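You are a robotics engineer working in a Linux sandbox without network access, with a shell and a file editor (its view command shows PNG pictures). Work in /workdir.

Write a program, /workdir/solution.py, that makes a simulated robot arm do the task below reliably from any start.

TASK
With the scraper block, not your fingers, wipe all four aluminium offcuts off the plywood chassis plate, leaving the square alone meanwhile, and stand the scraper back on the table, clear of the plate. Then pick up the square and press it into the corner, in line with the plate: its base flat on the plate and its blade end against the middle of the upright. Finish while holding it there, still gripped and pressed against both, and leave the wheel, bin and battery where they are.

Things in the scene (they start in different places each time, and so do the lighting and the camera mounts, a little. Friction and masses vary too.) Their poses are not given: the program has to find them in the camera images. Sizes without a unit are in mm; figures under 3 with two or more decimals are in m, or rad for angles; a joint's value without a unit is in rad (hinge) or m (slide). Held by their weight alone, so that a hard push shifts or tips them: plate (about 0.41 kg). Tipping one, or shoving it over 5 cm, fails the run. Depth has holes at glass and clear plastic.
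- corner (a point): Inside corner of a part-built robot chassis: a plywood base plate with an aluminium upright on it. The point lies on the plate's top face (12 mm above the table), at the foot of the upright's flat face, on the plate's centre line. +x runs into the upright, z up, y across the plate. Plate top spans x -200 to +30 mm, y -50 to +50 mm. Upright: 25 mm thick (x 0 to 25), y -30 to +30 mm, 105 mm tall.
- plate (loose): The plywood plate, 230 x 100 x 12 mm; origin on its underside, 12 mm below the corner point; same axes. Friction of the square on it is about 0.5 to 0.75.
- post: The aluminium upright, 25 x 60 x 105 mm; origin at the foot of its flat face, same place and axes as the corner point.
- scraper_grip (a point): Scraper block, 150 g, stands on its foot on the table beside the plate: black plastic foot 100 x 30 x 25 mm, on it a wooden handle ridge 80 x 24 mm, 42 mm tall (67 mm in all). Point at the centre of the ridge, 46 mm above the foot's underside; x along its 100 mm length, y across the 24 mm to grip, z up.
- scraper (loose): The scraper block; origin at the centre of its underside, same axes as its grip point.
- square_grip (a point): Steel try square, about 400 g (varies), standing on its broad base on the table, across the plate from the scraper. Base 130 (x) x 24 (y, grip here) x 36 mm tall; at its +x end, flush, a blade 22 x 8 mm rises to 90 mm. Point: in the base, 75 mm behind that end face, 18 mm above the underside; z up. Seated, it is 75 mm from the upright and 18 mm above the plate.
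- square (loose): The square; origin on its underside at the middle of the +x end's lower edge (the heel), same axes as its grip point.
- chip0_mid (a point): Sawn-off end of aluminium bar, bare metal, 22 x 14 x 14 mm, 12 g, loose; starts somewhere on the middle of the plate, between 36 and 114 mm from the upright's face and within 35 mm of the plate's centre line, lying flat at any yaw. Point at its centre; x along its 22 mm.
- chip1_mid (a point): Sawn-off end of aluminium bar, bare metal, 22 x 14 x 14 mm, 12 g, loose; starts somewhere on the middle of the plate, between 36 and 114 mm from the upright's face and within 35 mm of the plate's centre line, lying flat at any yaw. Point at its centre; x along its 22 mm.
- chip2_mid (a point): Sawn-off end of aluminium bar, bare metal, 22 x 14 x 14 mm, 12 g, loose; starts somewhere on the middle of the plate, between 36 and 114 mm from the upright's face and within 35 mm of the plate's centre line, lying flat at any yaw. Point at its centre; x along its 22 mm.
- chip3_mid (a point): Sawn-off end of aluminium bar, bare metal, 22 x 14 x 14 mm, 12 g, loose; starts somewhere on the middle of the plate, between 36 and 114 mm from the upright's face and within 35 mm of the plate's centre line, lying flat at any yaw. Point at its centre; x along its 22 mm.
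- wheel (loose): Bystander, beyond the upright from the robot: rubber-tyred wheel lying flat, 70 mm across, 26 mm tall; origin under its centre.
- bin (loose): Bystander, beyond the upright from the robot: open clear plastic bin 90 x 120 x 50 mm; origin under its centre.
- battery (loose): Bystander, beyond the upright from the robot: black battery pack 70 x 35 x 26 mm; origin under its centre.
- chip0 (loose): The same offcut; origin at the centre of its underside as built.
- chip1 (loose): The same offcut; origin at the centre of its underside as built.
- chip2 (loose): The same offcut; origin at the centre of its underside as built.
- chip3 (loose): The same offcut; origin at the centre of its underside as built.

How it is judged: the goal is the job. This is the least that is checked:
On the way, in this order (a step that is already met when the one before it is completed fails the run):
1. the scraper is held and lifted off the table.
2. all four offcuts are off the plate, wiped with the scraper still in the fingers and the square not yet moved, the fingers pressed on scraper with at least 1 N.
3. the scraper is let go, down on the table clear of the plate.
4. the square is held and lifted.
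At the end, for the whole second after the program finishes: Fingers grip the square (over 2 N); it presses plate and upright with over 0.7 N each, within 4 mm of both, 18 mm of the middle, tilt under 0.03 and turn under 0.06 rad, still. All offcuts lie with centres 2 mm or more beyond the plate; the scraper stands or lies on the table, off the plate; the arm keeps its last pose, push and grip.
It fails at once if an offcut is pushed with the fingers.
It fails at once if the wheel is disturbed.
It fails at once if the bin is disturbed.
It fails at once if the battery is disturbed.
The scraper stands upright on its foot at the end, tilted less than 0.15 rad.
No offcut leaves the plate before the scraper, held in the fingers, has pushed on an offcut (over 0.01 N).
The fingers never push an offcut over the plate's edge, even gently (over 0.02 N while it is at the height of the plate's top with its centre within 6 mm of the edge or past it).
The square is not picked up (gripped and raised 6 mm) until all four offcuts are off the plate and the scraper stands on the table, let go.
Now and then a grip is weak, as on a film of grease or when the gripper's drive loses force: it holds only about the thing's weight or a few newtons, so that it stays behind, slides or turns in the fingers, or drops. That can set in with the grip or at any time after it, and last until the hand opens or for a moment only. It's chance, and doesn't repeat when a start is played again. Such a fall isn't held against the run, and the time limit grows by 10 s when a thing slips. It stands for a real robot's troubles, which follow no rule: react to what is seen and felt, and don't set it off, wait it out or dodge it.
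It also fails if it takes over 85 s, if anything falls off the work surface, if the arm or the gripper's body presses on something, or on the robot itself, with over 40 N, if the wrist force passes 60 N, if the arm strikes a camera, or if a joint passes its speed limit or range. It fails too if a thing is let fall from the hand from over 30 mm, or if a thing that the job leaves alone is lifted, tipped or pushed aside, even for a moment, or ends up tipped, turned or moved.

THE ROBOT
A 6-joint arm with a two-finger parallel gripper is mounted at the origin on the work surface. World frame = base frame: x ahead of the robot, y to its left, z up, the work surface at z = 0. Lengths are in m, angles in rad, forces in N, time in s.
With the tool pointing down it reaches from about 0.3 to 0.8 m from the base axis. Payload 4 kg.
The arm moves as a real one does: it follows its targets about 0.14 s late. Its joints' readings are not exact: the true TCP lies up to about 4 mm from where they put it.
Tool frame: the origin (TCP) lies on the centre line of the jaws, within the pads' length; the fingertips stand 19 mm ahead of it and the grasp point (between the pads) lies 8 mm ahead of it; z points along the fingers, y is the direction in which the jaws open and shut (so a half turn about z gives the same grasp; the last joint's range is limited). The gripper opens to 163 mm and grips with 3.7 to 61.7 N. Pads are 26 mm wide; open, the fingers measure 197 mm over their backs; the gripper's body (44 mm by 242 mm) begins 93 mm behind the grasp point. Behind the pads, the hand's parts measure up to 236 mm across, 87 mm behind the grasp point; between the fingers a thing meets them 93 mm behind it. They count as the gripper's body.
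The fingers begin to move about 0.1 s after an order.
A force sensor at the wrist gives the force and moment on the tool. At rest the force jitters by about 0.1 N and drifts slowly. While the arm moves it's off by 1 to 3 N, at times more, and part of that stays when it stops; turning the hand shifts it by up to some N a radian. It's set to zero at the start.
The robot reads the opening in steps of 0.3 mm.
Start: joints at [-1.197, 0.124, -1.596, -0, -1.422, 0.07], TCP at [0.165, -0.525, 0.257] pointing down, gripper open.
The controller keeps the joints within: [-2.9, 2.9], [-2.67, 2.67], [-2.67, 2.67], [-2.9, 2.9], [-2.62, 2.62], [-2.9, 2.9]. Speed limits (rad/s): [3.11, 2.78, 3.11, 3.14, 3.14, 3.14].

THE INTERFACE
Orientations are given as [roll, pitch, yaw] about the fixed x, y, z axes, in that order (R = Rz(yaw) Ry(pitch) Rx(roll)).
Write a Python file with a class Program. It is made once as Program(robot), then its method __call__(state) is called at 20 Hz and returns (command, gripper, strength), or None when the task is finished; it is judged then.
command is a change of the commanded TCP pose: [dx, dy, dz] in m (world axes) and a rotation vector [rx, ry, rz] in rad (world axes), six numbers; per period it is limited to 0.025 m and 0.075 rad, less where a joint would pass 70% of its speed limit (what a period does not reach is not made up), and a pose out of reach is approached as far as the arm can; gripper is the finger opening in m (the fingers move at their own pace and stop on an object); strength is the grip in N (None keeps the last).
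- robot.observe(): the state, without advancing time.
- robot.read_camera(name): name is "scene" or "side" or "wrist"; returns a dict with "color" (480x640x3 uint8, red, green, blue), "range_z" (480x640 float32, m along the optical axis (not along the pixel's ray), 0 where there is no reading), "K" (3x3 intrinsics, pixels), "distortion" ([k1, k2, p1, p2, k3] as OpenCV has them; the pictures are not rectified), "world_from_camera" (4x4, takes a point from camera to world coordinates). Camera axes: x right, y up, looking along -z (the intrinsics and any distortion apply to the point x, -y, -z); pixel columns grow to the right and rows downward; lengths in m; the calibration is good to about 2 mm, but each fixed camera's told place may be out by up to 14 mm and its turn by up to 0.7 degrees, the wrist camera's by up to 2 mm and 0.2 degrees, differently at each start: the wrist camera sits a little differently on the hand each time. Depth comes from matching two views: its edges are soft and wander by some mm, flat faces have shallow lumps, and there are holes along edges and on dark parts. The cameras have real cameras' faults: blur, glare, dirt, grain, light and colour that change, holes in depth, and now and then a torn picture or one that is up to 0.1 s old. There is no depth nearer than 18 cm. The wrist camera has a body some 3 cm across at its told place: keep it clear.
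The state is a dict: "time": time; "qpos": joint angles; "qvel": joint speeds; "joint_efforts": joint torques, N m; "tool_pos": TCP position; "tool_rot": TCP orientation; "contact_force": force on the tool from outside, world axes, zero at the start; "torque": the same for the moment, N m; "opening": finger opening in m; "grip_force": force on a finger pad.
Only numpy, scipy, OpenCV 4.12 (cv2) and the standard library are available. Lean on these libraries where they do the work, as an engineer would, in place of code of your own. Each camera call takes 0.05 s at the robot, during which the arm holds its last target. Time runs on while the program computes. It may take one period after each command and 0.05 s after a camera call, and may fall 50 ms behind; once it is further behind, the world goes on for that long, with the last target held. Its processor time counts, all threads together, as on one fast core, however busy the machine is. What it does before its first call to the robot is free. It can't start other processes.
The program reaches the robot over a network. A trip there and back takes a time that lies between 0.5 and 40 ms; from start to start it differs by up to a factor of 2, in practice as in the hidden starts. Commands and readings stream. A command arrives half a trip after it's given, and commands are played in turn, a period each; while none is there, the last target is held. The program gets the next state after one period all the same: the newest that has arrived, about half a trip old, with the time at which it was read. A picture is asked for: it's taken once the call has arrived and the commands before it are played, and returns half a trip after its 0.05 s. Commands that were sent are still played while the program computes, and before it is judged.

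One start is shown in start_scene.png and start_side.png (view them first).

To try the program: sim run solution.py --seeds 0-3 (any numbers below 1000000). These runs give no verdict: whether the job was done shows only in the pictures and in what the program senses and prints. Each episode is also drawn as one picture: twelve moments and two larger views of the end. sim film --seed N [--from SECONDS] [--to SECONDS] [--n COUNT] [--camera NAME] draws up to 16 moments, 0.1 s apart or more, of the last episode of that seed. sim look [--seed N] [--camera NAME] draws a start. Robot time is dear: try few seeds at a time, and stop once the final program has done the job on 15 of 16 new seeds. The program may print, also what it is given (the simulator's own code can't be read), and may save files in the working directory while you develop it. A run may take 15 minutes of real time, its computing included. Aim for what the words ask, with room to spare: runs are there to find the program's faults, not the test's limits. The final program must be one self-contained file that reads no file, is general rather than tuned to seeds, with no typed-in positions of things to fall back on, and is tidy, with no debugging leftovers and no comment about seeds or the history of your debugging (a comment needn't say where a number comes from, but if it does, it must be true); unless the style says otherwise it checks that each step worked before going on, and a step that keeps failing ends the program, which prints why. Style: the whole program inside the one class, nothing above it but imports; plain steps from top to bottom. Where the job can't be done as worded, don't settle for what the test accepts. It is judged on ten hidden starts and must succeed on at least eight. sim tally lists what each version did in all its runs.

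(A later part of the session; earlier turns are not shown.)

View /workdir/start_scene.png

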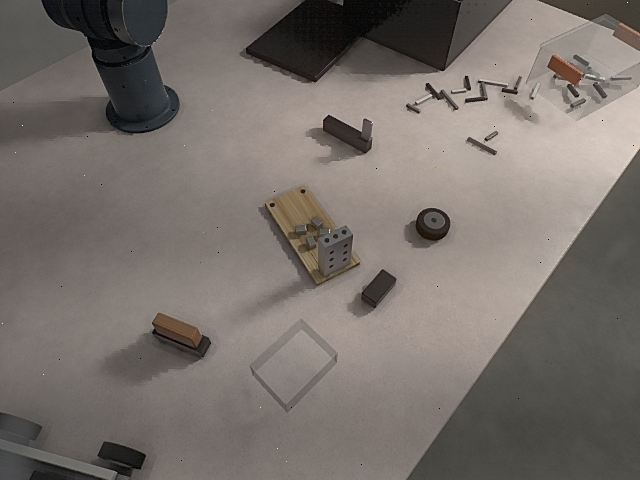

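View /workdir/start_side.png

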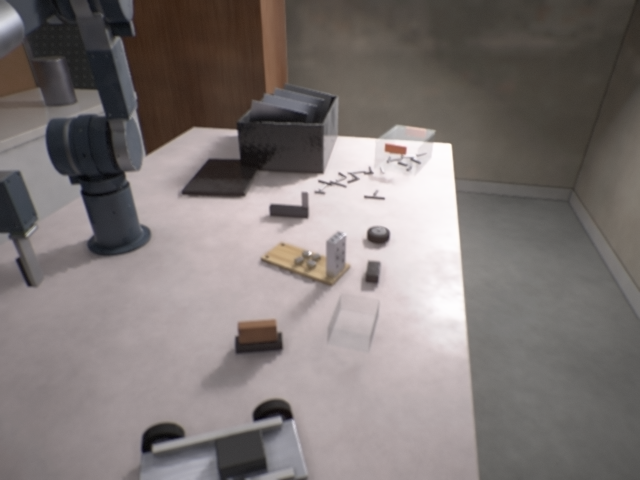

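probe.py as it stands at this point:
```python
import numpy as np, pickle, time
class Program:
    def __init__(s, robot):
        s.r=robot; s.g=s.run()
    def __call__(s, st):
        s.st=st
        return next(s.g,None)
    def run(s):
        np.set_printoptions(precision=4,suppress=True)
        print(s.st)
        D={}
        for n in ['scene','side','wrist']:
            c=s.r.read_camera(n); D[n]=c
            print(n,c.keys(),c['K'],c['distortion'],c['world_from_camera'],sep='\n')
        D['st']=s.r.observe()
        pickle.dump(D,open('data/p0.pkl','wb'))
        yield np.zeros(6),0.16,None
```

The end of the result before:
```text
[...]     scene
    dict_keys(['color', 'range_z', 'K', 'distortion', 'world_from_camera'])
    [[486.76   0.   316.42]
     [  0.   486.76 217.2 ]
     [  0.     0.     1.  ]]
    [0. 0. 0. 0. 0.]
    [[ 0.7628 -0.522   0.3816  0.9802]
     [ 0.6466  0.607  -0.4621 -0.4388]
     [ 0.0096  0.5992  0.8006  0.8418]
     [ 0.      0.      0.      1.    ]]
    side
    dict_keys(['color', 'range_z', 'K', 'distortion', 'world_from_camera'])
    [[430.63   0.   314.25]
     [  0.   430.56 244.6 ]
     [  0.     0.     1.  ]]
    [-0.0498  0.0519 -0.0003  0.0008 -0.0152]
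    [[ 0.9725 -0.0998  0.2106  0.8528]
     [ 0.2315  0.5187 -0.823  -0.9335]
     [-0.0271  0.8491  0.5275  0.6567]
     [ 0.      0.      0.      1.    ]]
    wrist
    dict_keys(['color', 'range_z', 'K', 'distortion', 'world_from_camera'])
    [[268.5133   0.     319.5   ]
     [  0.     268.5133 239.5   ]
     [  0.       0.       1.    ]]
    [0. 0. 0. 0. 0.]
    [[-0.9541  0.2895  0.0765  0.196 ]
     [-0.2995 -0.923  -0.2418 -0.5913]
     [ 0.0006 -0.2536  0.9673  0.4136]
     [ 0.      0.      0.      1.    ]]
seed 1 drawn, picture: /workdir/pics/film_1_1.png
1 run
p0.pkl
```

```bash
cd /workdir; cat > probe.py <<'E'
import numpy as np, pickle, time
from scipy.spatial.transform import Rotation as Ro
class Program:
    def __init__(s, robot):
        s.r=robot; s.g=s.run()
    def __call__(s, st):
        s.st=st
        return next(s.g,None)
    def move(s,p,yaw,v=0.4):
        p=np.array(p,float);R=Ro.from_euler('xyz',[np.pi,0,yaw])
        d=p-s.p; r=(R*s.R.inv()).as_rotvec()
        n=int(max(np.linalg.norm(d)/v,np.linalg.norm(r)/0.9)*20*1.5)+2
        u=np.linspace(0,1,n+1);u=u*u*(3-2*u)
        for du in np.diff(u): yield np.r_[d*du,r*du],0.16,None
        s.p,s.R=p,R
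        for i in range(8):
            yield np.zeros(6),0.16,None
        print(s.st['time'],s.st['tool_pos']-p,s.st['tool_rot'],s.st['contact_force'],s.st['qpos'])
    def run(s):
        np.set_printoptions(precision=4,suppress=True)
        s.p=s.st['tool_pos'].copy(); s.R=Ro.from_euler('xyz',s.st['tool_rot'])
        D={}
        for n in ['scene','side']:
            D[n]=s.r.read_camera(n)
        for k,(p,y) in enumerate([((0.42,-0.25,0.14),0),((0.45,0,0.28),0),((0.47,0,0.14),0),((0.42,0.25,0.14),0)]):
            yield from s.move(p,y)
            D[f'w{k}']=s.r.read_camera('wrist');D[f'w{k}b']=s.r.read_camera('wrist')
            D[f'st{k}']=s.st
        import os
        pickle.dump(D,open(f'data/a{len(os.listdir("data"))}.pkl','wb'))
E
sim run probe.py --seeds 1-3; ls data
```

```text
seed 1: ran (8.42 s)
  peaks (forces smoothed over 0.04 s; joint_speed as a share of its limit): {'wrist_N': 1.77, 'joint_speed': 0.25}
  printed:
    2.7 [-0.0003 -0.0004  0.0004] [ 3.1413 -0.0006 -0.0006] [0.0743 0.9132 0.1064] [-0.4588  0.0448 -1.9189  0.     -1.1772 -0.4582]
    4.3583 [-0.0005 -0.0003 -0.0002] [-3.1415 -0.0001 -0.0002] [0.3278 0.9829 0.0149] [ 0.0854 -0.1641 -1.8356  0.0001 -1.47    0.0856]
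    5.4583 [0.001  0.0005 0.0017] [-3.1413 -0.0026  0.0005] [0.3051 0.7128 0.0762] [ 0.0831 -0.0068 -1.9686  0.0001 -1.1772  0.0825]
    7.0167 [ 0.0002 -0.0011  0.0005] [-3.1407 -0.0012 -0.0021] [0.5154 0.7784 0.2255] [ 0.6139  0.0432 -1.9204  0.     -1.1764  0.616 ]
seed 2: ran (8.42 s)
  peaks (forces smoothed over 0.04 s; joint_speed as a share of its limit): {'wrist_N': 1.76, 'joint_speed': 0.25}
  printed:
    2.7 [-0.0004 -0.0004  0.0004] [ 3.1413 -0.0006 -0.0006] [-0.2694  0.0133  0.1349] [-0.4588  0.0448 -1.919   0.     -1.1772 -0.4582]
    4.3583 [-0.0005 -0.0003 -0.0002] [-3.1415 -0.0001 -0.0002] [-0.0019  0.0652 -0.0439] [ 0.0854 -0.1642 -1.8356  0.0001 -1.47    0.0856]
    5.4583 [0.001  0.0005 0.0017] [-3.1413 -0.0026  0.0005] [-0.0026  0.3157  0.0532] [ 0.0831 -0.0069 -1.9687  0.0001 -1.1772  0.0826]
    7.0083 [ 0.0002 -0.0011  0.0005] [-3.1407 -0.0013 -0.0022] [0.2154 0.2051 0.1487] [ 0.6139  0.0432 -1.9204  0.     -1.1764  0.616 ]
seed 3: ran (8.42 s)
  peaks (forces smoothed over 0.04 s; joint_speed as a share of its limit): {'wrist_N': 1.76, 'joint_speed': 0.25}
  printed:
    2.7 [-0.0003 -0.0004  0.0004] [ 3.1413 -0.0006 -0.0006] [-0.507   0.1351 -0.5344] [-0.4588  0.0448 -1.9189  0.     -1.1772 -0.4582]
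    4.3583 [-0.0005 -0.0003 -0.0002] [-3.1415 -0.0001 -0.0002] [-0.2533 -0.4147 -0.2202] [ 0.0854 -0.1641 -1.8356  0.     -1.47    0.0856]
    5.4583 [0.001  0.0005 0.0017] [-3.1413 -0.0026  0.0005] [-0.1979 -0.1392  0.099 ] [ 0.0831 -0.0069 -1.9687  0.     -1.1772  0.0826]
    7.0167 [ 0.0002 -0.0011  0.0005] [-3.1407 -0.0012 -0.0022] [-0.2354 -0.1892  0.    ] [ 0.6139  0.0432 -1.9204  0.     -1.1764  0.616 ]
seed 1 drawn, picture: /workdir/pics/film_4_1.png
seed 2 drawn, picture: /workdir/pics/film_4_2.png
seed 3 drawn, picture: /workdir/pics/film_4_3.png
3 run
a1.pkl
a2.pkl
a3.pkl
p0.pkl
```

```bash
cd /workdir; cat > viz.py <<'E'
import pickle,cv2,numpy as np,sys
def cloud(c):
    v,u=np.mgrid[:480,:640]
    n=cv2.undistortPoints(np.c_[u.ravel(),v.ravel()].astype(np.float32)[:,None],c['K'],np.array(c['distortion'],float)).reshape(480,640,2)
    z=c['range_z'];P=np.dstack([n[...,0]*z,-n[...,1]*z,-z]);T=c['world_from_camera']
    return P@T[:3,:3].T+T[:3,3]
def hv(c):
    P=cloud(c);h=cv2.applyColorMap(np.clip((P[...,2]+0.01)/0.13*255,0,255).astype(np.uint8),cv2.COLORMAP_TURBO);h[c['range_z']==0]=0;return h
if __name__=='__main__':
  for f in '123':
    D=pickle.load(open(f'data/a{f}.pkl','rb'))
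    rows=[np.hstack([D[k]['color'][...,::-1] for k in ks]) if j==0 else np.hstack([hv(D[k]) for k in ks]) for ks in (['scene','side','w1'],['w0','w2','w3']) for j in (0,1)]
    cv2.imwrite(f'm{f}.png',np.vstack(rows))
E
python3 viz.py
```

View /workdir/m1.png

View /workdir/m3.png

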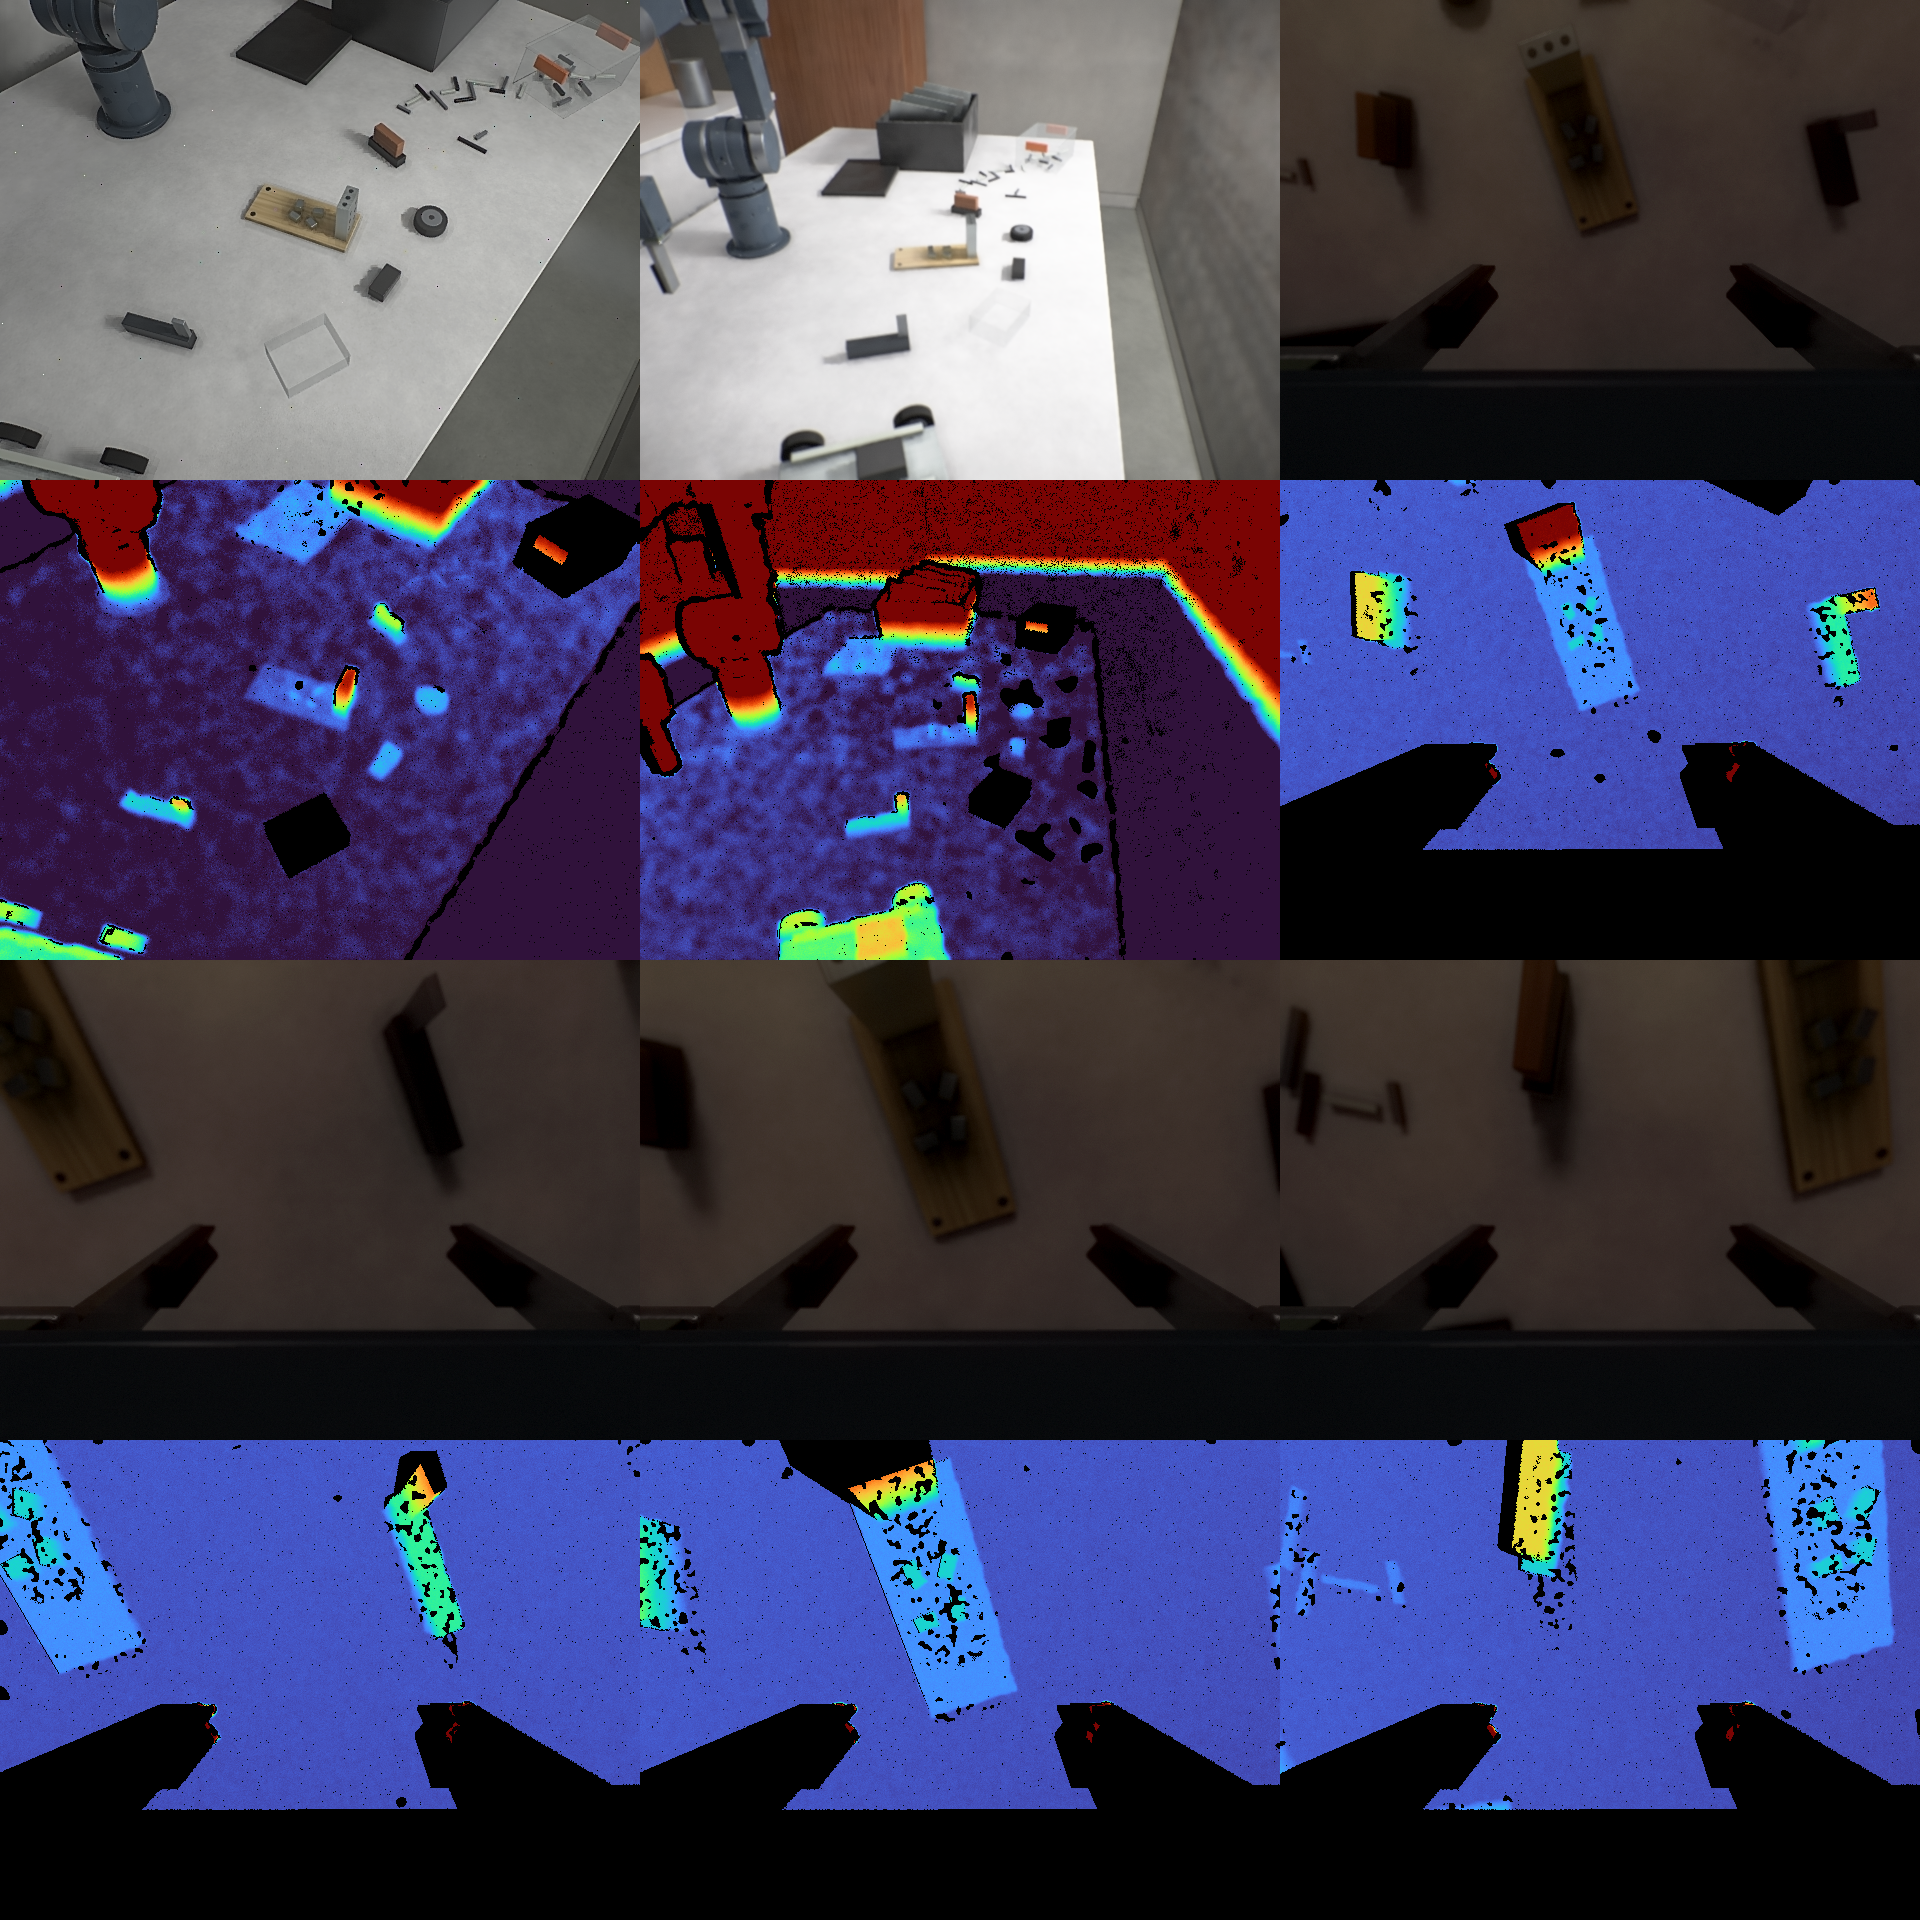

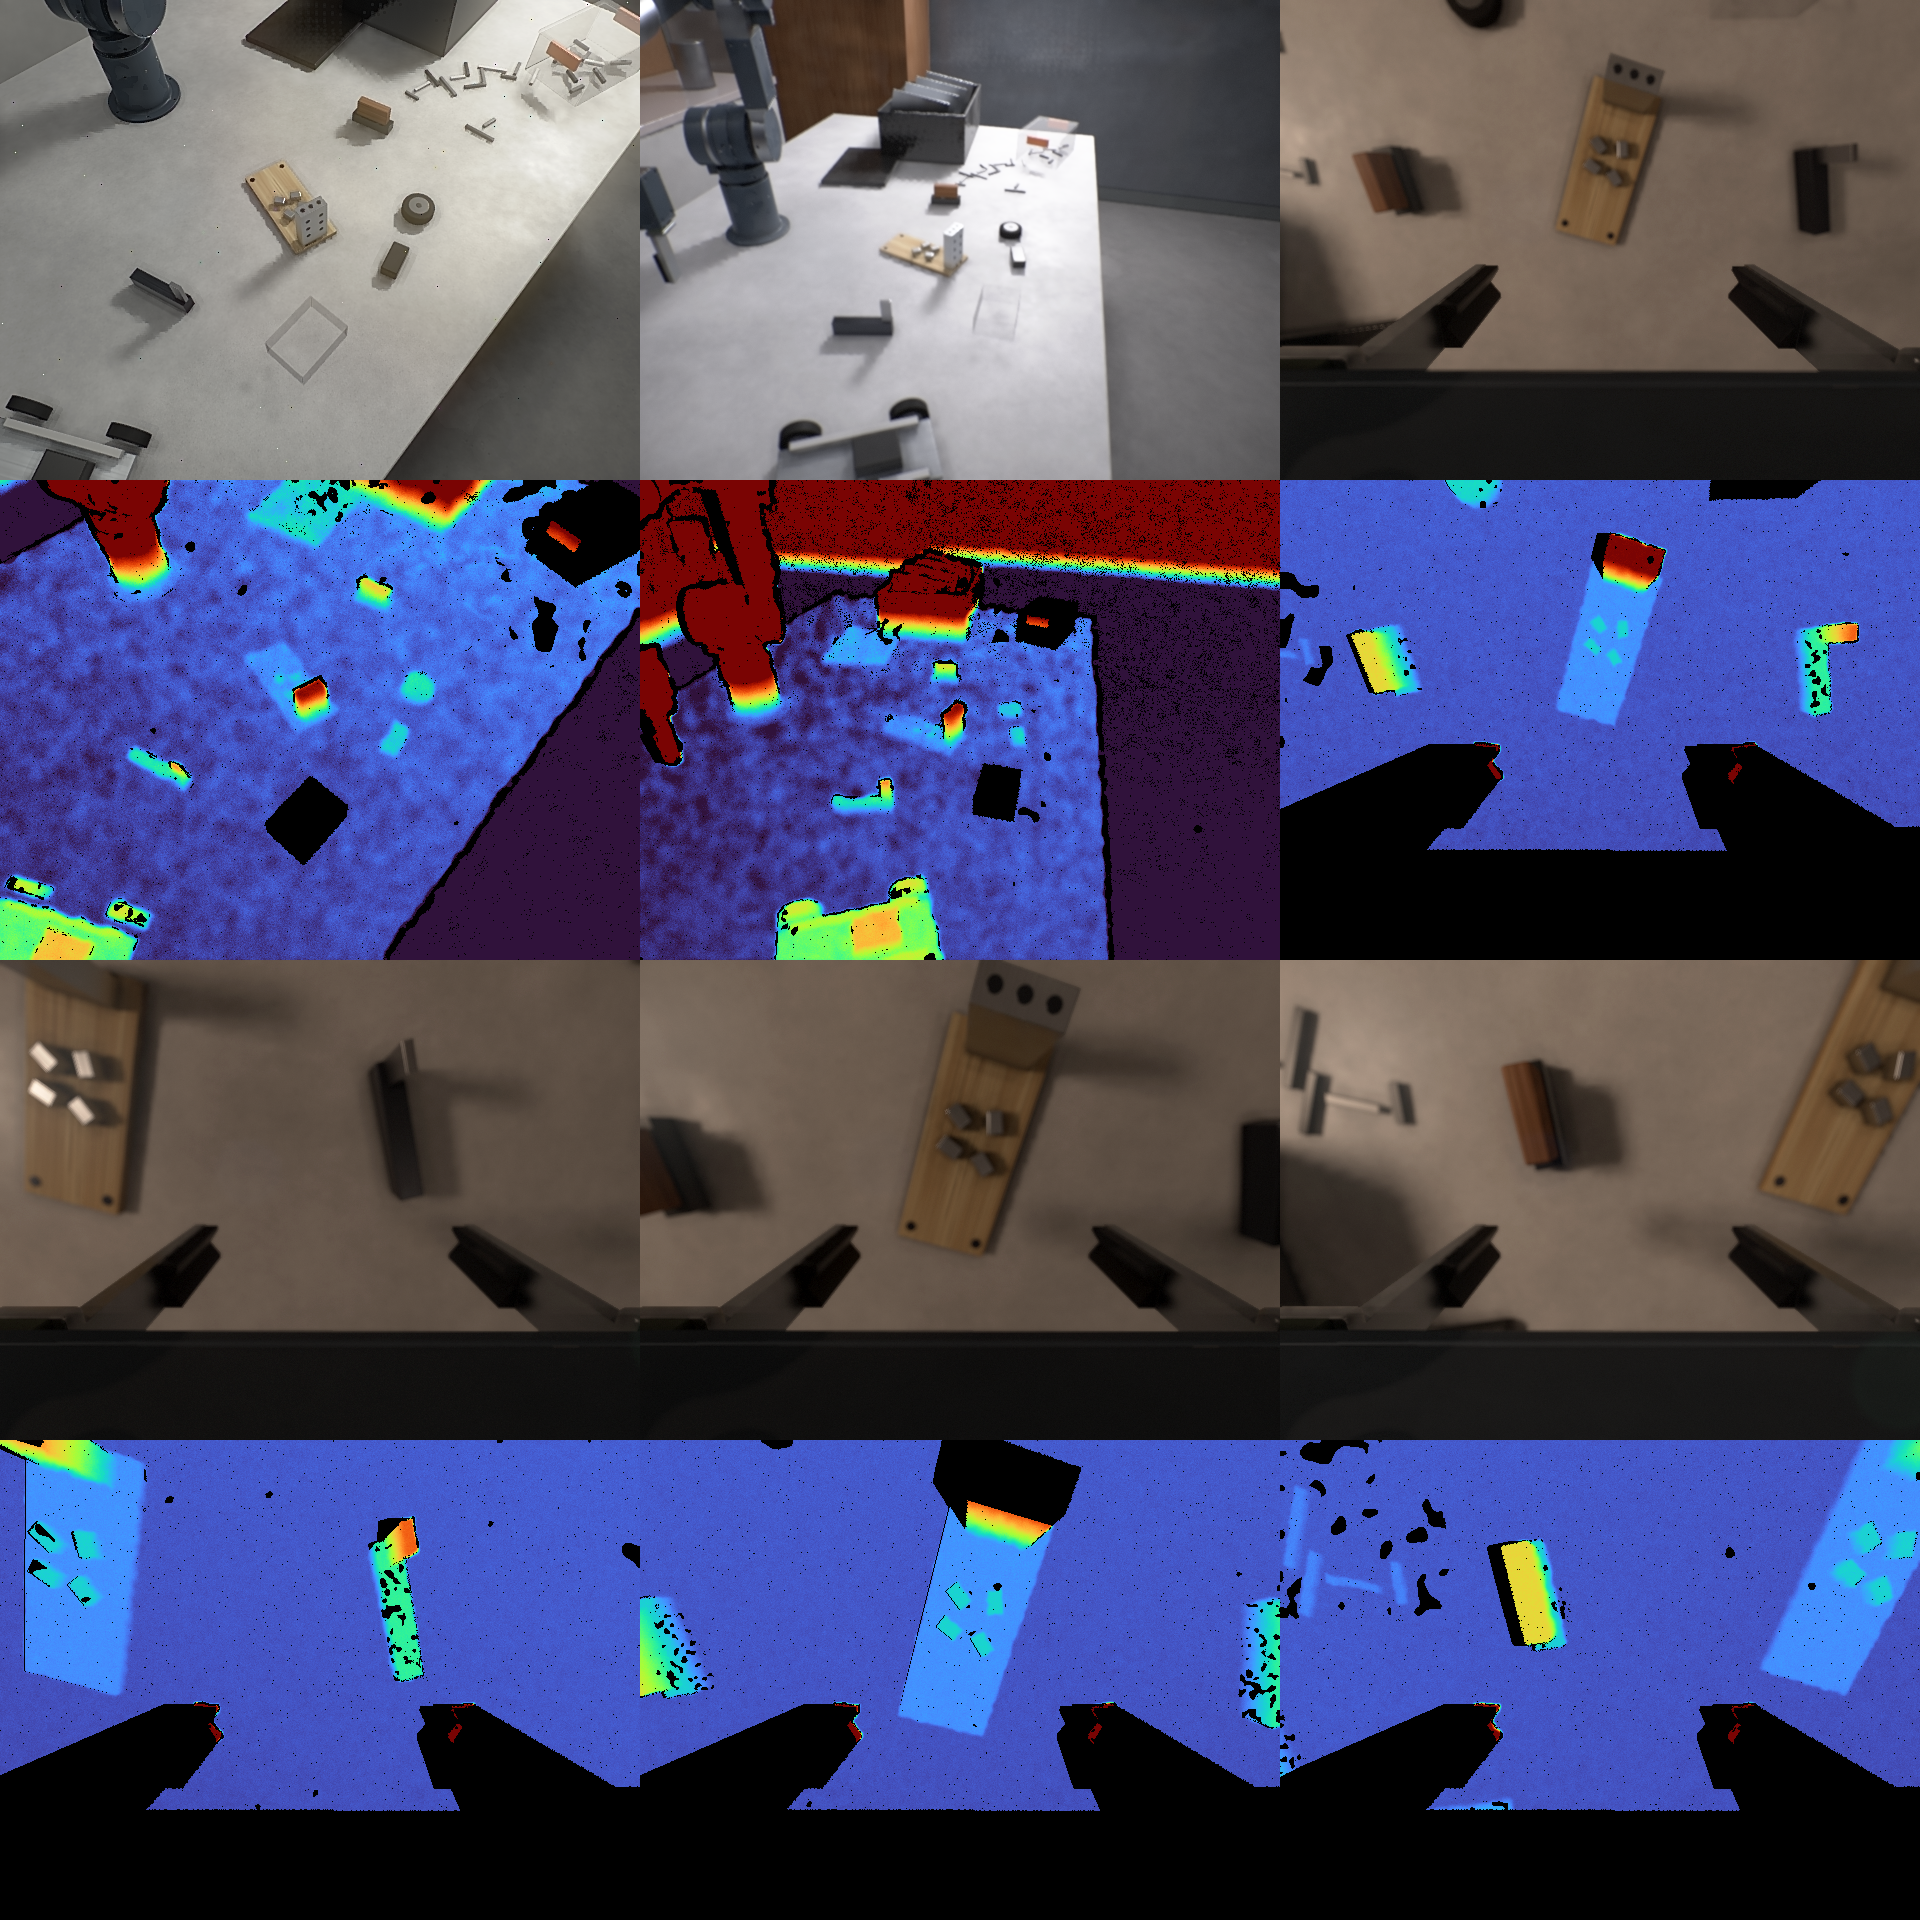

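```bash
cd /workdir; cat > t1.py <<'E'
from viz import *
np.set_printoptions(precision=4,suppress=True)
for f in '123':
    D=pickle.load(open(f'data/a{f}.pkl','rb'))
    for k in ['w0','w1','w2','w3']:
        c=D[k];P=cloud(c);ok=c['range_z']>0;Q=P[ok&(abs(P[...,2])<0.008)]
        for i in range(3):
            A=np.c_[Q[:,:2]-D['st'+k[1]]['tool_pos'][:2],np.ones(len(Q))];w=np.linalg.lstsq(A,Q[:,2],rcond=None)[0];r=Q[:,2]-A@w;Q=Q[abs(r)<2.5*r.std()]
        b=D[k+'b']['range_z']>0
        from scipy.spatial.transform import Rotation as Ro
        st=D['st'+k[1]];R=Ro.from_euler('xyz',st['tool_rot']).as_matrix()
        print(f,k,w,round(r.std(),5),'holes',(~ok[:260]).sum(),(~(ok|b)[:260]).sum(),R.T@(c['world_from_camera'][:3,3]-st['tool_pos']), c['color'].mean(),D[k+'b']['color'].mean())
E
python3 t1.py
```

```text
1 w0 [ 0.0043 -0.0003  0.0018] 0.00073 holes 6479 2561 [ 0.0728 -0.0101 -0.1564] 34.34349934895833 26.089957682291665
1 w1 [0.0037 0.0028 0.0014] 0.00092 holes 7354 3943 [ 0.0728 -0.0101 -0.1564] 34.22635525173611 34.213641493055555
1 w2 [0.0038 0.0027 0.0018] 0.00073 holes 11541 7057 [ 0.0728 -0.0101 -0.1564] 33.885240885416664 41.748233506944445
1 w3 [0.0018 0.005  0.0018] 0.00073 holes 7948 2717 [ 0.0728 -0.0101 -0.1564] 32.251925998263886 31.569142795138887
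2 w0 [0.0042 0.0004 0.0037] 0.00072 holes 5218 3411 [ 0.0728 -0.0101 -0.1564] 48.656330295138886 48.652706163194445
2 w1 [0.0036 0.0036 0.0038] 0.0009 holes 4825 2782 [ 0.0728 -0.0101 -0.1564] 48.387554253472224 48.387797309027775
2 w2 [0.0036 0.0034 0.0037] 0.00073 holes 12112 8757 [ 0.0728 -0.0101 -0.1564] 46.43653754340278 41.390713975694446
2 w3 [0.0017 0.0057 0.0037] 0.00073 holes 6251 2686 [ 0.0728 -0.0101 -0.1564] 45.59317165798611 47.568470052083335
3 w0 [ 0.0052 -0.0027  0.0021] 0.00073 holes 3497 1302 [ 0.0728 -0.0101 -0.1564] 61.261395399305556 79.06839084201388
3 w1 [0.0047 0.0005 0.0021] 0.00092 holes 5883 3188 [ 0.0728 -0.0101 -0.1564] 74.67996419270834 91.86059678819444
3 w2 [0.0047 0.0003 0.0021] 0.00073 holes 11814 9553 [ 0.0728 -0.0101 -0.1564] 59.68762152777778 75.34519422743055
3 w3 [0.0027 0.0026 0.0021] 0.00073 holes 5995 2587 [ 0.0728 -0.0101 -0.1564] 73.73399956597223 74.98883572048611
```

```bash
cd /workdir; cat > solution.py <<'E'
import cv2
import numpy as np


class Program:
    """Wipes the offcuts off the plate with the scraper, then holds the square in the corner.

    A pose is (x, y, yaw) on the table; heights are measured from the table.
    The steps are generators that yield one motion command per control period.
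    """

    PERIOD = 0.05
    WIDE, AJAR = 0.16, 0.065
    FIRM, LIGHT = 40.0, 5.0
    FINGERTIP = 0.019
    CAMERA_AHEAD = 0.073
    LOOK_HEIGHT = 0.17
    SURVEY_POSES = ((0.42, 0.0, 0.0), (0.40, 0.18, 0.0), (0.40, -0.18, 0.0))
    SURVEY_HEIGHT = 0.35
    PLATE_TOP = 0.012
    TOPS = {"plate": (0.230, 0.100, 0.012), "scraper": (0.080, 0.024, 0.067), "square": (0.130, 0.024, 0.036)}
    TIP_HEIGHT = {"scraper": 0.032, "square": 0.007}
    SQUARE_GRIP = 0.062

    def __init__(self, robot):
        self.robot = robot
        self.opening, self.strength = self.WIDE, self.FIRM
        self.table = 0.0
        self.poses = {}
        self.steps = self.job()

    def __call__(self, state):
        self.state = state
        try:
            return next(self.steps), self.opening, self.strength
        except StopIteration:
            print("Done.")
        except RuntimeError as reason:
            print("Gave up:", reason)
        return None

    def job(self):
        self.target = np.r_[self.state["tool_pos"], self.state["tool_rot"][2]]
        yield from self.survey()
        points = yield from self.locate("plate")
        chips = self.offcuts(points)
        side = np.sign(self.local(self.poses["plate"], self.poses["scraper"][None])[0, 1])
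        yield from self.locate("scraper")
        home = self.poses["scraper"]
        yield from self.grip("scraper", home)
        z = self.target[2] - self.table
        yield from self.wait(0.3)
        yield from self.move(home, z + 0.025, 0.06)
        yield from self.wait(0.6)
        self.cloud()
        plate = self.poses["plate"]
        x = min((chips[:, 0].min() + chips[:, 0].max()) / 2, -0.064)
        yield from self.move(self.offset(plate, x, side * 0.085), z + 0.025, 0.15)
        yield from self.wait(0.6)
        self.cloud()
        yield from self.move(self.here(), z + 0.003, 0.05)
        yield from self.wait(0.3)
        f0 = self.force()[2]
        yield from self.creep([0, 0, -1], 0.008, 0.004, lambda: self.force()[2] - f0 > 4)
        yield from self.wait(0.5)
        yield from self.move(self.here(), z + 0.016, 0.05)
        yield from self.wait(0.5)
        yield from self.move(self.offset(plate, x, -side * 0.053), z + 0.016, 0.05)
        yield from self.wait(0.5)
        yield from self.move(self.here(), z + 0.025, 0.05)
        yield from self.move(self.offset(plate, x, side * 0.09), z + 0.025, 0.15)
        yield from self.wait(0.4)
        print("left", len(self.offcuts(self.cloud())))
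        yield from self.move(home, z + 0.025, 0.15)
        yield from self.move(home, z + 0.003, 0.05)
        yield from self.wait(0.3)
        f0 = self.force()[2]
        yield from self.creep([0, 0, -1], 0.008, 0.004, lambda: self.force()[2] - f0 > 2.5)
        yield from self.release()
        points = yield from self.locate("plate")
        print("left", len(self.offcuts(points)))
        plate = self.poses["plate"]
        yield from self.locate("square")
        spot = self.offset(self.poses["square"], -self.SQUARE_GRIP, 0)
        yield from self.grip("square", spot)
        z = self.target[2] - self.table
        yield from self.wait(0.3)
        yield from self.move(spot, z + 0.025, 0.06)
        yield from self.wait(0.6)
        self.cloud()
        yield from self.move(self.offset(plate, -0.22, -side * 0.14), z + 0.025, 0.15)
        yield from self.move(self.offset(plate, -0.22, 0), z + 0.025, 0.15)
        yield from self.move(self.offset(plate, -self.SQUARE_GRIP - 0.010, 0), z + 0.025, 0.15)
        yield from self.move(self.here(), z + 0.015, 0.05)
        yield from self.wait(0.5)
        self.cloud()
        f0 = self.force()
        yield from self.creep([0, 0, -1], 0.008, 0.003, lambda: self.force()[2] - f0[2] > 2)
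        yield from self.wait(0.5)
        yield from self.move(self.here(), self.state["tool_pos"][2] - self.table + 0.001, 0.05)
        yield from self.wait(0.5)
        f0 = self.force()
        ahead = np.array([np.cos(plate[2]), np.sin(plate[2]), 0])
        yield from self.creep(ahead, 0.018, 0.003, lambda: (f0 - self.force()) @ ahead > 1.5)
        yield from self.wait(0.7)
        yield from self.creep([0, 0, -1], 0.008, 0.002, lambda: self.force()[2] - f0[2] > 6)
        yield from self.wait(1)
        yield from self.creep(ahead, 0.002, 0.001, lambda: (f0 - self.force()) @ ahead > 3.5)
        yield from self.wait(2)
        self.cloud()

    def survey(self):
        for pose in self.SURVEY_POSES:
            yield from self.move(pose, self.SURVEY_HEIGHT, 0.4)
            yield from self.wait(0.3)
            points = self.cloud()
            for name in self.TOPS:
                found = self.find(name, points)
                if found is not None:
                    self.poses[name] = found
            if len(self.poses) == len(self.TOPS):
                return
        raise RuntimeError("not found: " + ", ".join(set(self.TOPS) - set(self.poses)))

    def locate(self, name):
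        middle = {"plate": -0.085, "scraper": 0.0, "square": -0.055}[name]
        self.opening = self.WIDE if name == "plate" else self.AJAR
        yield from self.move(self.offset(self.poses[name], middle - self.CAMERA_AHEAD, 0), self.LOOK_HEIGHT, 0.35)
        yield from self.wait(0.35)
        points = self.cloud()
        found = self.find(name, points)
        print(name, self.poses[name], found, self.table)
        if found is None:
            raise RuntimeError("lost sight of the " + name)
        self.poses[name] = found
        return points

    def grip(self, name, spot):
        self.opening, self.strength = self.AJAR, self.FIRM
        yield from self.move(spot, 0.125, 0.3)
        yield from self.move(spot, self.TIP_HEIGHT[name] + self.FINGERTIP, 0.15)
        yield from self.wait(0.2)
        self.opening = 0.0
        yield from self.wait(1.0)

    def release(self):
        self.opening = self.AJAR
        yield from self.wait(0.6)
        yield from self.move(self.here(), self.LOOK_HEIGHT, 0.25)

    # Motion

    def here(self):
        return self.target[[0, 1, 3]]

    def force(self):
        return np.array(self.state["contact_force"])

    def step(self, change):
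        self.target = self.target + change
        yield np.r_[change[:3], 0.0, 0.0, change[3]]

    def wait(self, seconds):
        for _ in range(round(seconds / self.PERIOD)):
            yield from self.step(np.zeros(4))

    def move(self, pose, height, speed):
        change = np.array([pose[0], pose[1], self.table + height, pose[2]]) - self.target
        cruise = max(np.linalg.norm(change[:3]) / speed, abs(change[3]) / 1.0, 0.1)
        ramp = np.hanning(9)[1:-1]
        shares = np.convolve(np.ones(int(np.ceil(cruise / self.PERIOD))), ramp)
        for share in shares / shares.sum():
            yield from self.step(change * share)

    def creep(self, direction, reach, speed, felt):
        for _ in range(round(reach / speed / self.PERIOD)):
            if felt():
                return True
            yield from self.step(np.r_[direction, 0.0] * speed * self.PERIOD)
        return False

    # Geometry

    @staticmethod
    def offset(pose, along, across):
        c, s = np.cos(pose[2]), np.sin(pose[2])
        return np.array([pose[0] + c * along - s * across, pose[1] + s * along + c * across, pose[2]])

    @staticmethod
    def local(pose, points):
        c, s = np.cos(pose[2]), np.sin(pose[2])
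        return np.c_[(points[:, :2] - pose[:2]) @ np.array([[c, -s], [s, c]]), points[:, 2]]

    # Vision

    def cloud(self):
        shots = [self.robot.read_camera("wrist") for _ in range(3)]
        ranges = np.sort([shot["range_z"] for shot in shots], axis=0)
        depth = np.where(ranges[1] > 0, ranges[1], ranges[2])
        rows, columns = np.nonzero(depth)
        shot = shots[-1]
        pixels = np.c_[columns, rows].astype(np.float32)[:, None]
        rays = cv2.undistortPoints(pixels, np.asarray(shot["K"]), np.asarray(shot["distortion"], float))[:, 0]
        camera = np.asarray(shot["world_from_camera"])
        points = (np.c_[rays[:, 0], -rays[:, 1], -np.ones(len(rays))] * depth[rows, columns][:, None]) @ camera[:3, :3].T
        points[:, 2] += camera[2, 3]
        sample, plane = points[::15], np.zeros(3)
        for band in (0.009, 0.004, 0.002):
            flat = sample[abs(sample[:, 2] - sample[:, :2] @ plane[:2] - plane[2]) < band]
            plane = np.linalg.lstsq(np.c_[flat[:, :2], np.ones(len(flat))], flat[:, 2], rcond=None)[0]
        self.level = plane[2]
        points[:, 2] -= points[:, :2] @ plane[:2] + plane[2]
        points[:, :2] += camera[:2, 3]
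        return points[points[:, 2] > 0.005]

    @staticmethod
    def clusters(points, least):
        if len(points) < least:
            return []
        cells = ((points[:, :2] - points[:, :2].min(axis=0)) / 0.002).astype(int)
        grid = np.zeros(cells.max(axis=0) + 1, np.uint8)
        grid[cells[:, 0], cells[:, 1]] = 1
        labels = cv2.connectedComponents(cv2.dilate(grid, np.ones((3, 3), np.uint8)))[1][cells[:, 0], cells[:, 1]]
        return [points[labels == label] for label in np.flatnonzero(np.bincount(labels) >= least)]

    def rectangle(self, points):
        points = points[::len(points) // 4000 + 1]
        corners = cv2.boxPoints(cv2.minAreaRect(points[:, :2].astype(np.float32) * 1000))
        edge = max(corners[1] - corners[0], corners[2] - corners[1], key=np.linalg.norm)
        yaws = np.arctan2(edge[1], edge[0]) + np.linspace(-0.08, 0.08, 41)
        spans = np.percentile(points[:, :2] @ np.array([-np.sin(yaws), np.cos(yaws)]), [0.7, 99.3], axis=0)
        yaw = yaws[np.argmin(spans[1] - spans[0])]
        frame = np.array([0.0, 0.0, (yaw + np.pi / 2) % np.pi - np.pi / 2])
        low, high = np.percentile(self.local(frame, points)[:, :2], [0.7, 99.3], axis=0)
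        return self.offset(frame, *(low + high) / 2), high - low

    def find(self, name, points):
        length, width, height = self.TOPS[name]
        best, least = None, 1.0
        for patch in self.clusters(points[abs(points[:, 2] - height) < 0.004], 80):
            pose, size = self.rectangle(patch)
            misfit = max(abs(size[0] - length) / (0.25 * length), abs(size[1] - width) / 0.012)
            if misfit < least and 0.25 < np.hypot(*pose[:2]) < 0.8:
                near = self.local(pose, points)
                near = near[(abs(near[:, 0]) < length / 2 + 0.01) & (abs(near[:, 1]) < width / 2)]
                tall = near[near[:, 2] > max(height + 0.015, 0.05)]
                if (len(tall) >= 10) == (name != "scraper"):
                    best, least = (pose, size, tall), misfit
        if best is None:
            return None
        pose, size, tall = best
        print(name, size)
        self.table = self.level
        if name == "scraper":
            return pose
        if np.median(tall[:, 0]) < 0:
            pose[2] -= np.copysign(np.pi, pose[2])
            tall[:, :2] *= -1
        if name == "square":
            return self.offset(pose, length - size[0] / 2, 0)
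        face = tall[(tall[:, 2] < 0.10) & (abs(tall[:, 1]) < 0.022)]
        print("face", np.percentile(face[:, 0], [10, 50, 90]), 0.2 - size[0] / 2, np.percentile(tall[:, 1], [1, 99]))
        return self.offset(pose, np.median(face[:, 0]), 0)

    def offcuts(self, points):
        near = self.local(self.poses["plate"], points)
        near = near[(near[:, 0] > -0.2) & (near[:, 0] < -0.008) & (abs(near[:, 1]) < 0.051)
                    & (near[:, 2] > 0.019) & (near[:, 2] < 0.045)]
        return np.vstack([np.empty((0, 3))] + self.clusters(near, 25))
E
cat > devtail.py <<'E'


import pickle, os, time
Base = Program
class Rec:
    def __init__(s, r, log): s.r, s.log = r, log
    def observe(s): return s.r.observe()
    def read_camera(s, n):
        c = s.r.read_camera(n); s.log['shots'].append((s.log['rows'][-1][0] if s.log['rows'] else 0, n, c)); return c
class Program(Base):
    def __init__(s, robot):
        np.set_printoptions(precision=4, suppress=True, linewidth=150)
        s.log = dict(rows=[], shots=[])
        super().__init__(Rec(robot, s.log))
    def __call__(s, st):
        try: out = super().__call__(st)
        except Exception:
            import traceback; print(traceback.format_exc()); out = None
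        s.log['rows'].append(np.r_[st['time'], st['tool_pos'], st['tool_rot'][2], s.target, st['contact_force'], st['torque'], st['opening'], st['grip_force'], s.opening, s.strength])
        if out is None:
            s.log['poses'] = s.poses
            name = 'data/r%03d.pkl' % len([f for f in os.listdir('data') if f[0] == 'r'])
            print('t=%.1f' % st['time'], name)
            pickle.dump(s.log, open(name, 'wb'))
        return out
E
cat > plot.py <<'E'
import pickle,sys,cv2,numpy as np
def plot(n,t0=0,t1=200):
    R=np.array(pickle.load(open(f'data/r{n:03d}.pkl','rb'))['rows']);R=R[(R[:,0]>=t0)&(R[:,0]<=t1)]
    t=R[:,0];c,s=np.cos(R[:,4]),np.sin(R[:,4])
    loc=lambda a:[c*a[:,0]+s*a[:,1],-s*a[:,0]+c*a[:,1],a[:,2]]
    P=[('z mm',[np.minimum(R[:,3],.1)*1e3,np.minimum(R[:,7],.1)*1e3]),('xy',[R[:,1]*1e3-450,R[:,2]*1e3]),('F tool xyz',loc(R[:,9:12])),('M',loc(R[:,12:15])),('open,grip',[np.minimum(R[:,15],.07)*1e3,R[:,16]])]
    W,H=1800,250;out=[]
    for name,ys in P:
        h=H*2 if name[0]=='F' else H
        im=np.full((h,W,3),255,np.uint8);lo,hi=np.min(ys),np.max(ys)+1e-6
        X=lambda t_:(50+(t_-t[0])/(t[-1]-t[0])*(W-60));Y=lambda y:h-12-(y-lo)/(hi-lo)*(h-24)
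        st=10**np.floor(np.log10((hi-lo)/2.5));st*=1 if (hi-lo)/st<(25 if name[0]=='F' else 12) else 2
        for g in np.arange(np.ceil(lo/st)*st,hi,st): cv2.line(im,(50,int(Y(g))),(W,int(Y(g))),(220,)*3);cv2.putText(im,'%g'%round(g,4),(0,int(Y(g))+4),0,.4,(0,0,0))
        for g in np.arange(np.ceil(t[0]),t[-1]): cv2.line(im,(int(X(g)),0),(int(X(g)),h),(220,)*3);cv2.putText(im,'%d'%g,(int(X(g)),h-2),0,.35,(0,0,0))
        for y,col in zip(ys,[(0,0,255),(0,150,0),(255,0,0)]): cv2.polylines(im,[np.c_[X(t),Y(y)].astype(np.int32)],False,col,1,cv2.LINE_AA)
        cv2.putText(im,name,(60,15),0,.5,(0,0,0));out.append(im)
    cv2.imwrite('p.png',np.vstack(out))
plot(int(sys.argv[1]),*map(float,sys.argv[2:]))
E
cat > dev.sh <<'E'
cat solution.py devtail.py > dev.py; sim run dev.py --seeds $1
E
cat > t2.py <<'E'
import pickle,numpy as np,time
from solution import Program
np.set_printoptions(precision=4,suppress=True)
class R:
    def read_camera(s,n): s.i+=1; return s.c[s.i%2]
for f in '123':
    D=pickle.load(open(f'data/a{f}.pkl','rb'))
    for k in ['w1','w0','w2','w3']:
        r=R();r.i=0;r.c=[D[k],D[k+'b']];p=Program(r);t=time.time();P=p.cloud();t1=time.time()
        print(f,k,[p.find(n,P) for n in p.TOPS],round(t1-t,3),round(time.time()-t1,3))
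E
python3 t2.py
```

```text
plate [0.222  0.0985]
face [0.0862 0.0871 0.0883] 0.08902173422586035 [-0.0303  0.0291]
scraper [0.0752 0.0242]
square [0.1265 0.0251]
1 w1 [array([0.632 , 0.0584, 0.3179]), array([ 0.5749,  0.3074, -0.1817]), array([ 0.5921, -0.3068,  0.4653])] 0.061 0.03
square [0.1262 0.0246]
1 w0 [None, None, array([ 0.591 , -0.3104,  0.4425])] 0.048 0.012
plate [0.2214 0.099 ]
face [0.0867 0.0875 0.0881] 0.0893021806387701 [-0.0294  0.0289]
1 w2 [array([0.6324, 0.0577, 0.3175]), None, None] 0.044 0.008
scraper [0.0747 0.0237]
1 w3 [None, array([ 0.5735,  0.3087, -0.1995]), None] 0.043 0.011
plate [0.2161 0.098 ]
face [0.0887 0.0895 0.0902] 0.09196277668602976 [-0.0454  0.029 ]
scraper [0.0762 0.0236]
square [0.124  0.0262]
2 w1 [array([ 0.5908, -0.0286,  0.0713]), array([ 0.524 , -0.2682,  0.2487]), array([ 0.5725,  0.2963, -0.1707])] 0.047 0.01
plate [0.2229 0.0995]
face [0.0853 0.0859 0.0866] 0.08854501928798567 [-0.0316  0.0271]
scraper [0.0767 0.0232]
2 w0 [array([ 0.59  , -0.0313,  0.0651]), array([ 0.5227, -0.2708,  0.2531]), None] 0.044 0.01
plate [0.2083 0.0979]
face [0.0928 0.0934 0.0939] 0.09585393413833834 [-0.047   0.0289]
2 w2 [array([ 0.5908, -0.0292,  0.0638]), None, None] 0.041 0.013
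square [0.126  0.0238]
2 w3 [None, None, array([ 0.5705,  0.298 , -0.167 ])] 0.042 0.017
plate [0.2157 0.0982]
face [0.0891 0.0899 0.0908] 0.09213291410217084 [-0.0306  0.0286]
scraper [0.0765 0.0232]
square [0.126  0.0245]
3 w1 [array([ 0.6072, -0.0221, -0.2739]), array([0.5058, 0.3161, 0.1839]), array([ 0.5546, -0.2974,  0.2586])] 0.045 0.009
plate [0.2244 0.1001]
face [0.0853 0.086  0.0866] 0.08779700380189775 [-0.0306  0.0218]
square [0.1258 0.0236]
3 w0 [array([ 0.6064, -0.0253, -0.2828]), None, array([ 0.5541, -0.299 ,  0.2518])] 0.045 0.01
plate [0.2096 0.0982]
face [0.0927 0.0933 0.0938] 0.09518058400511001 [-0.0302  0.0286]
3 w2 [array([ 0.6069, -0.0226, -0.2807]), None, None] 0.047 0.009
scraper [0.0765 0.0237]
3 w3 [None, array([0.505 , 0.3178, 0.1799]), None] 0.043 0.01
```

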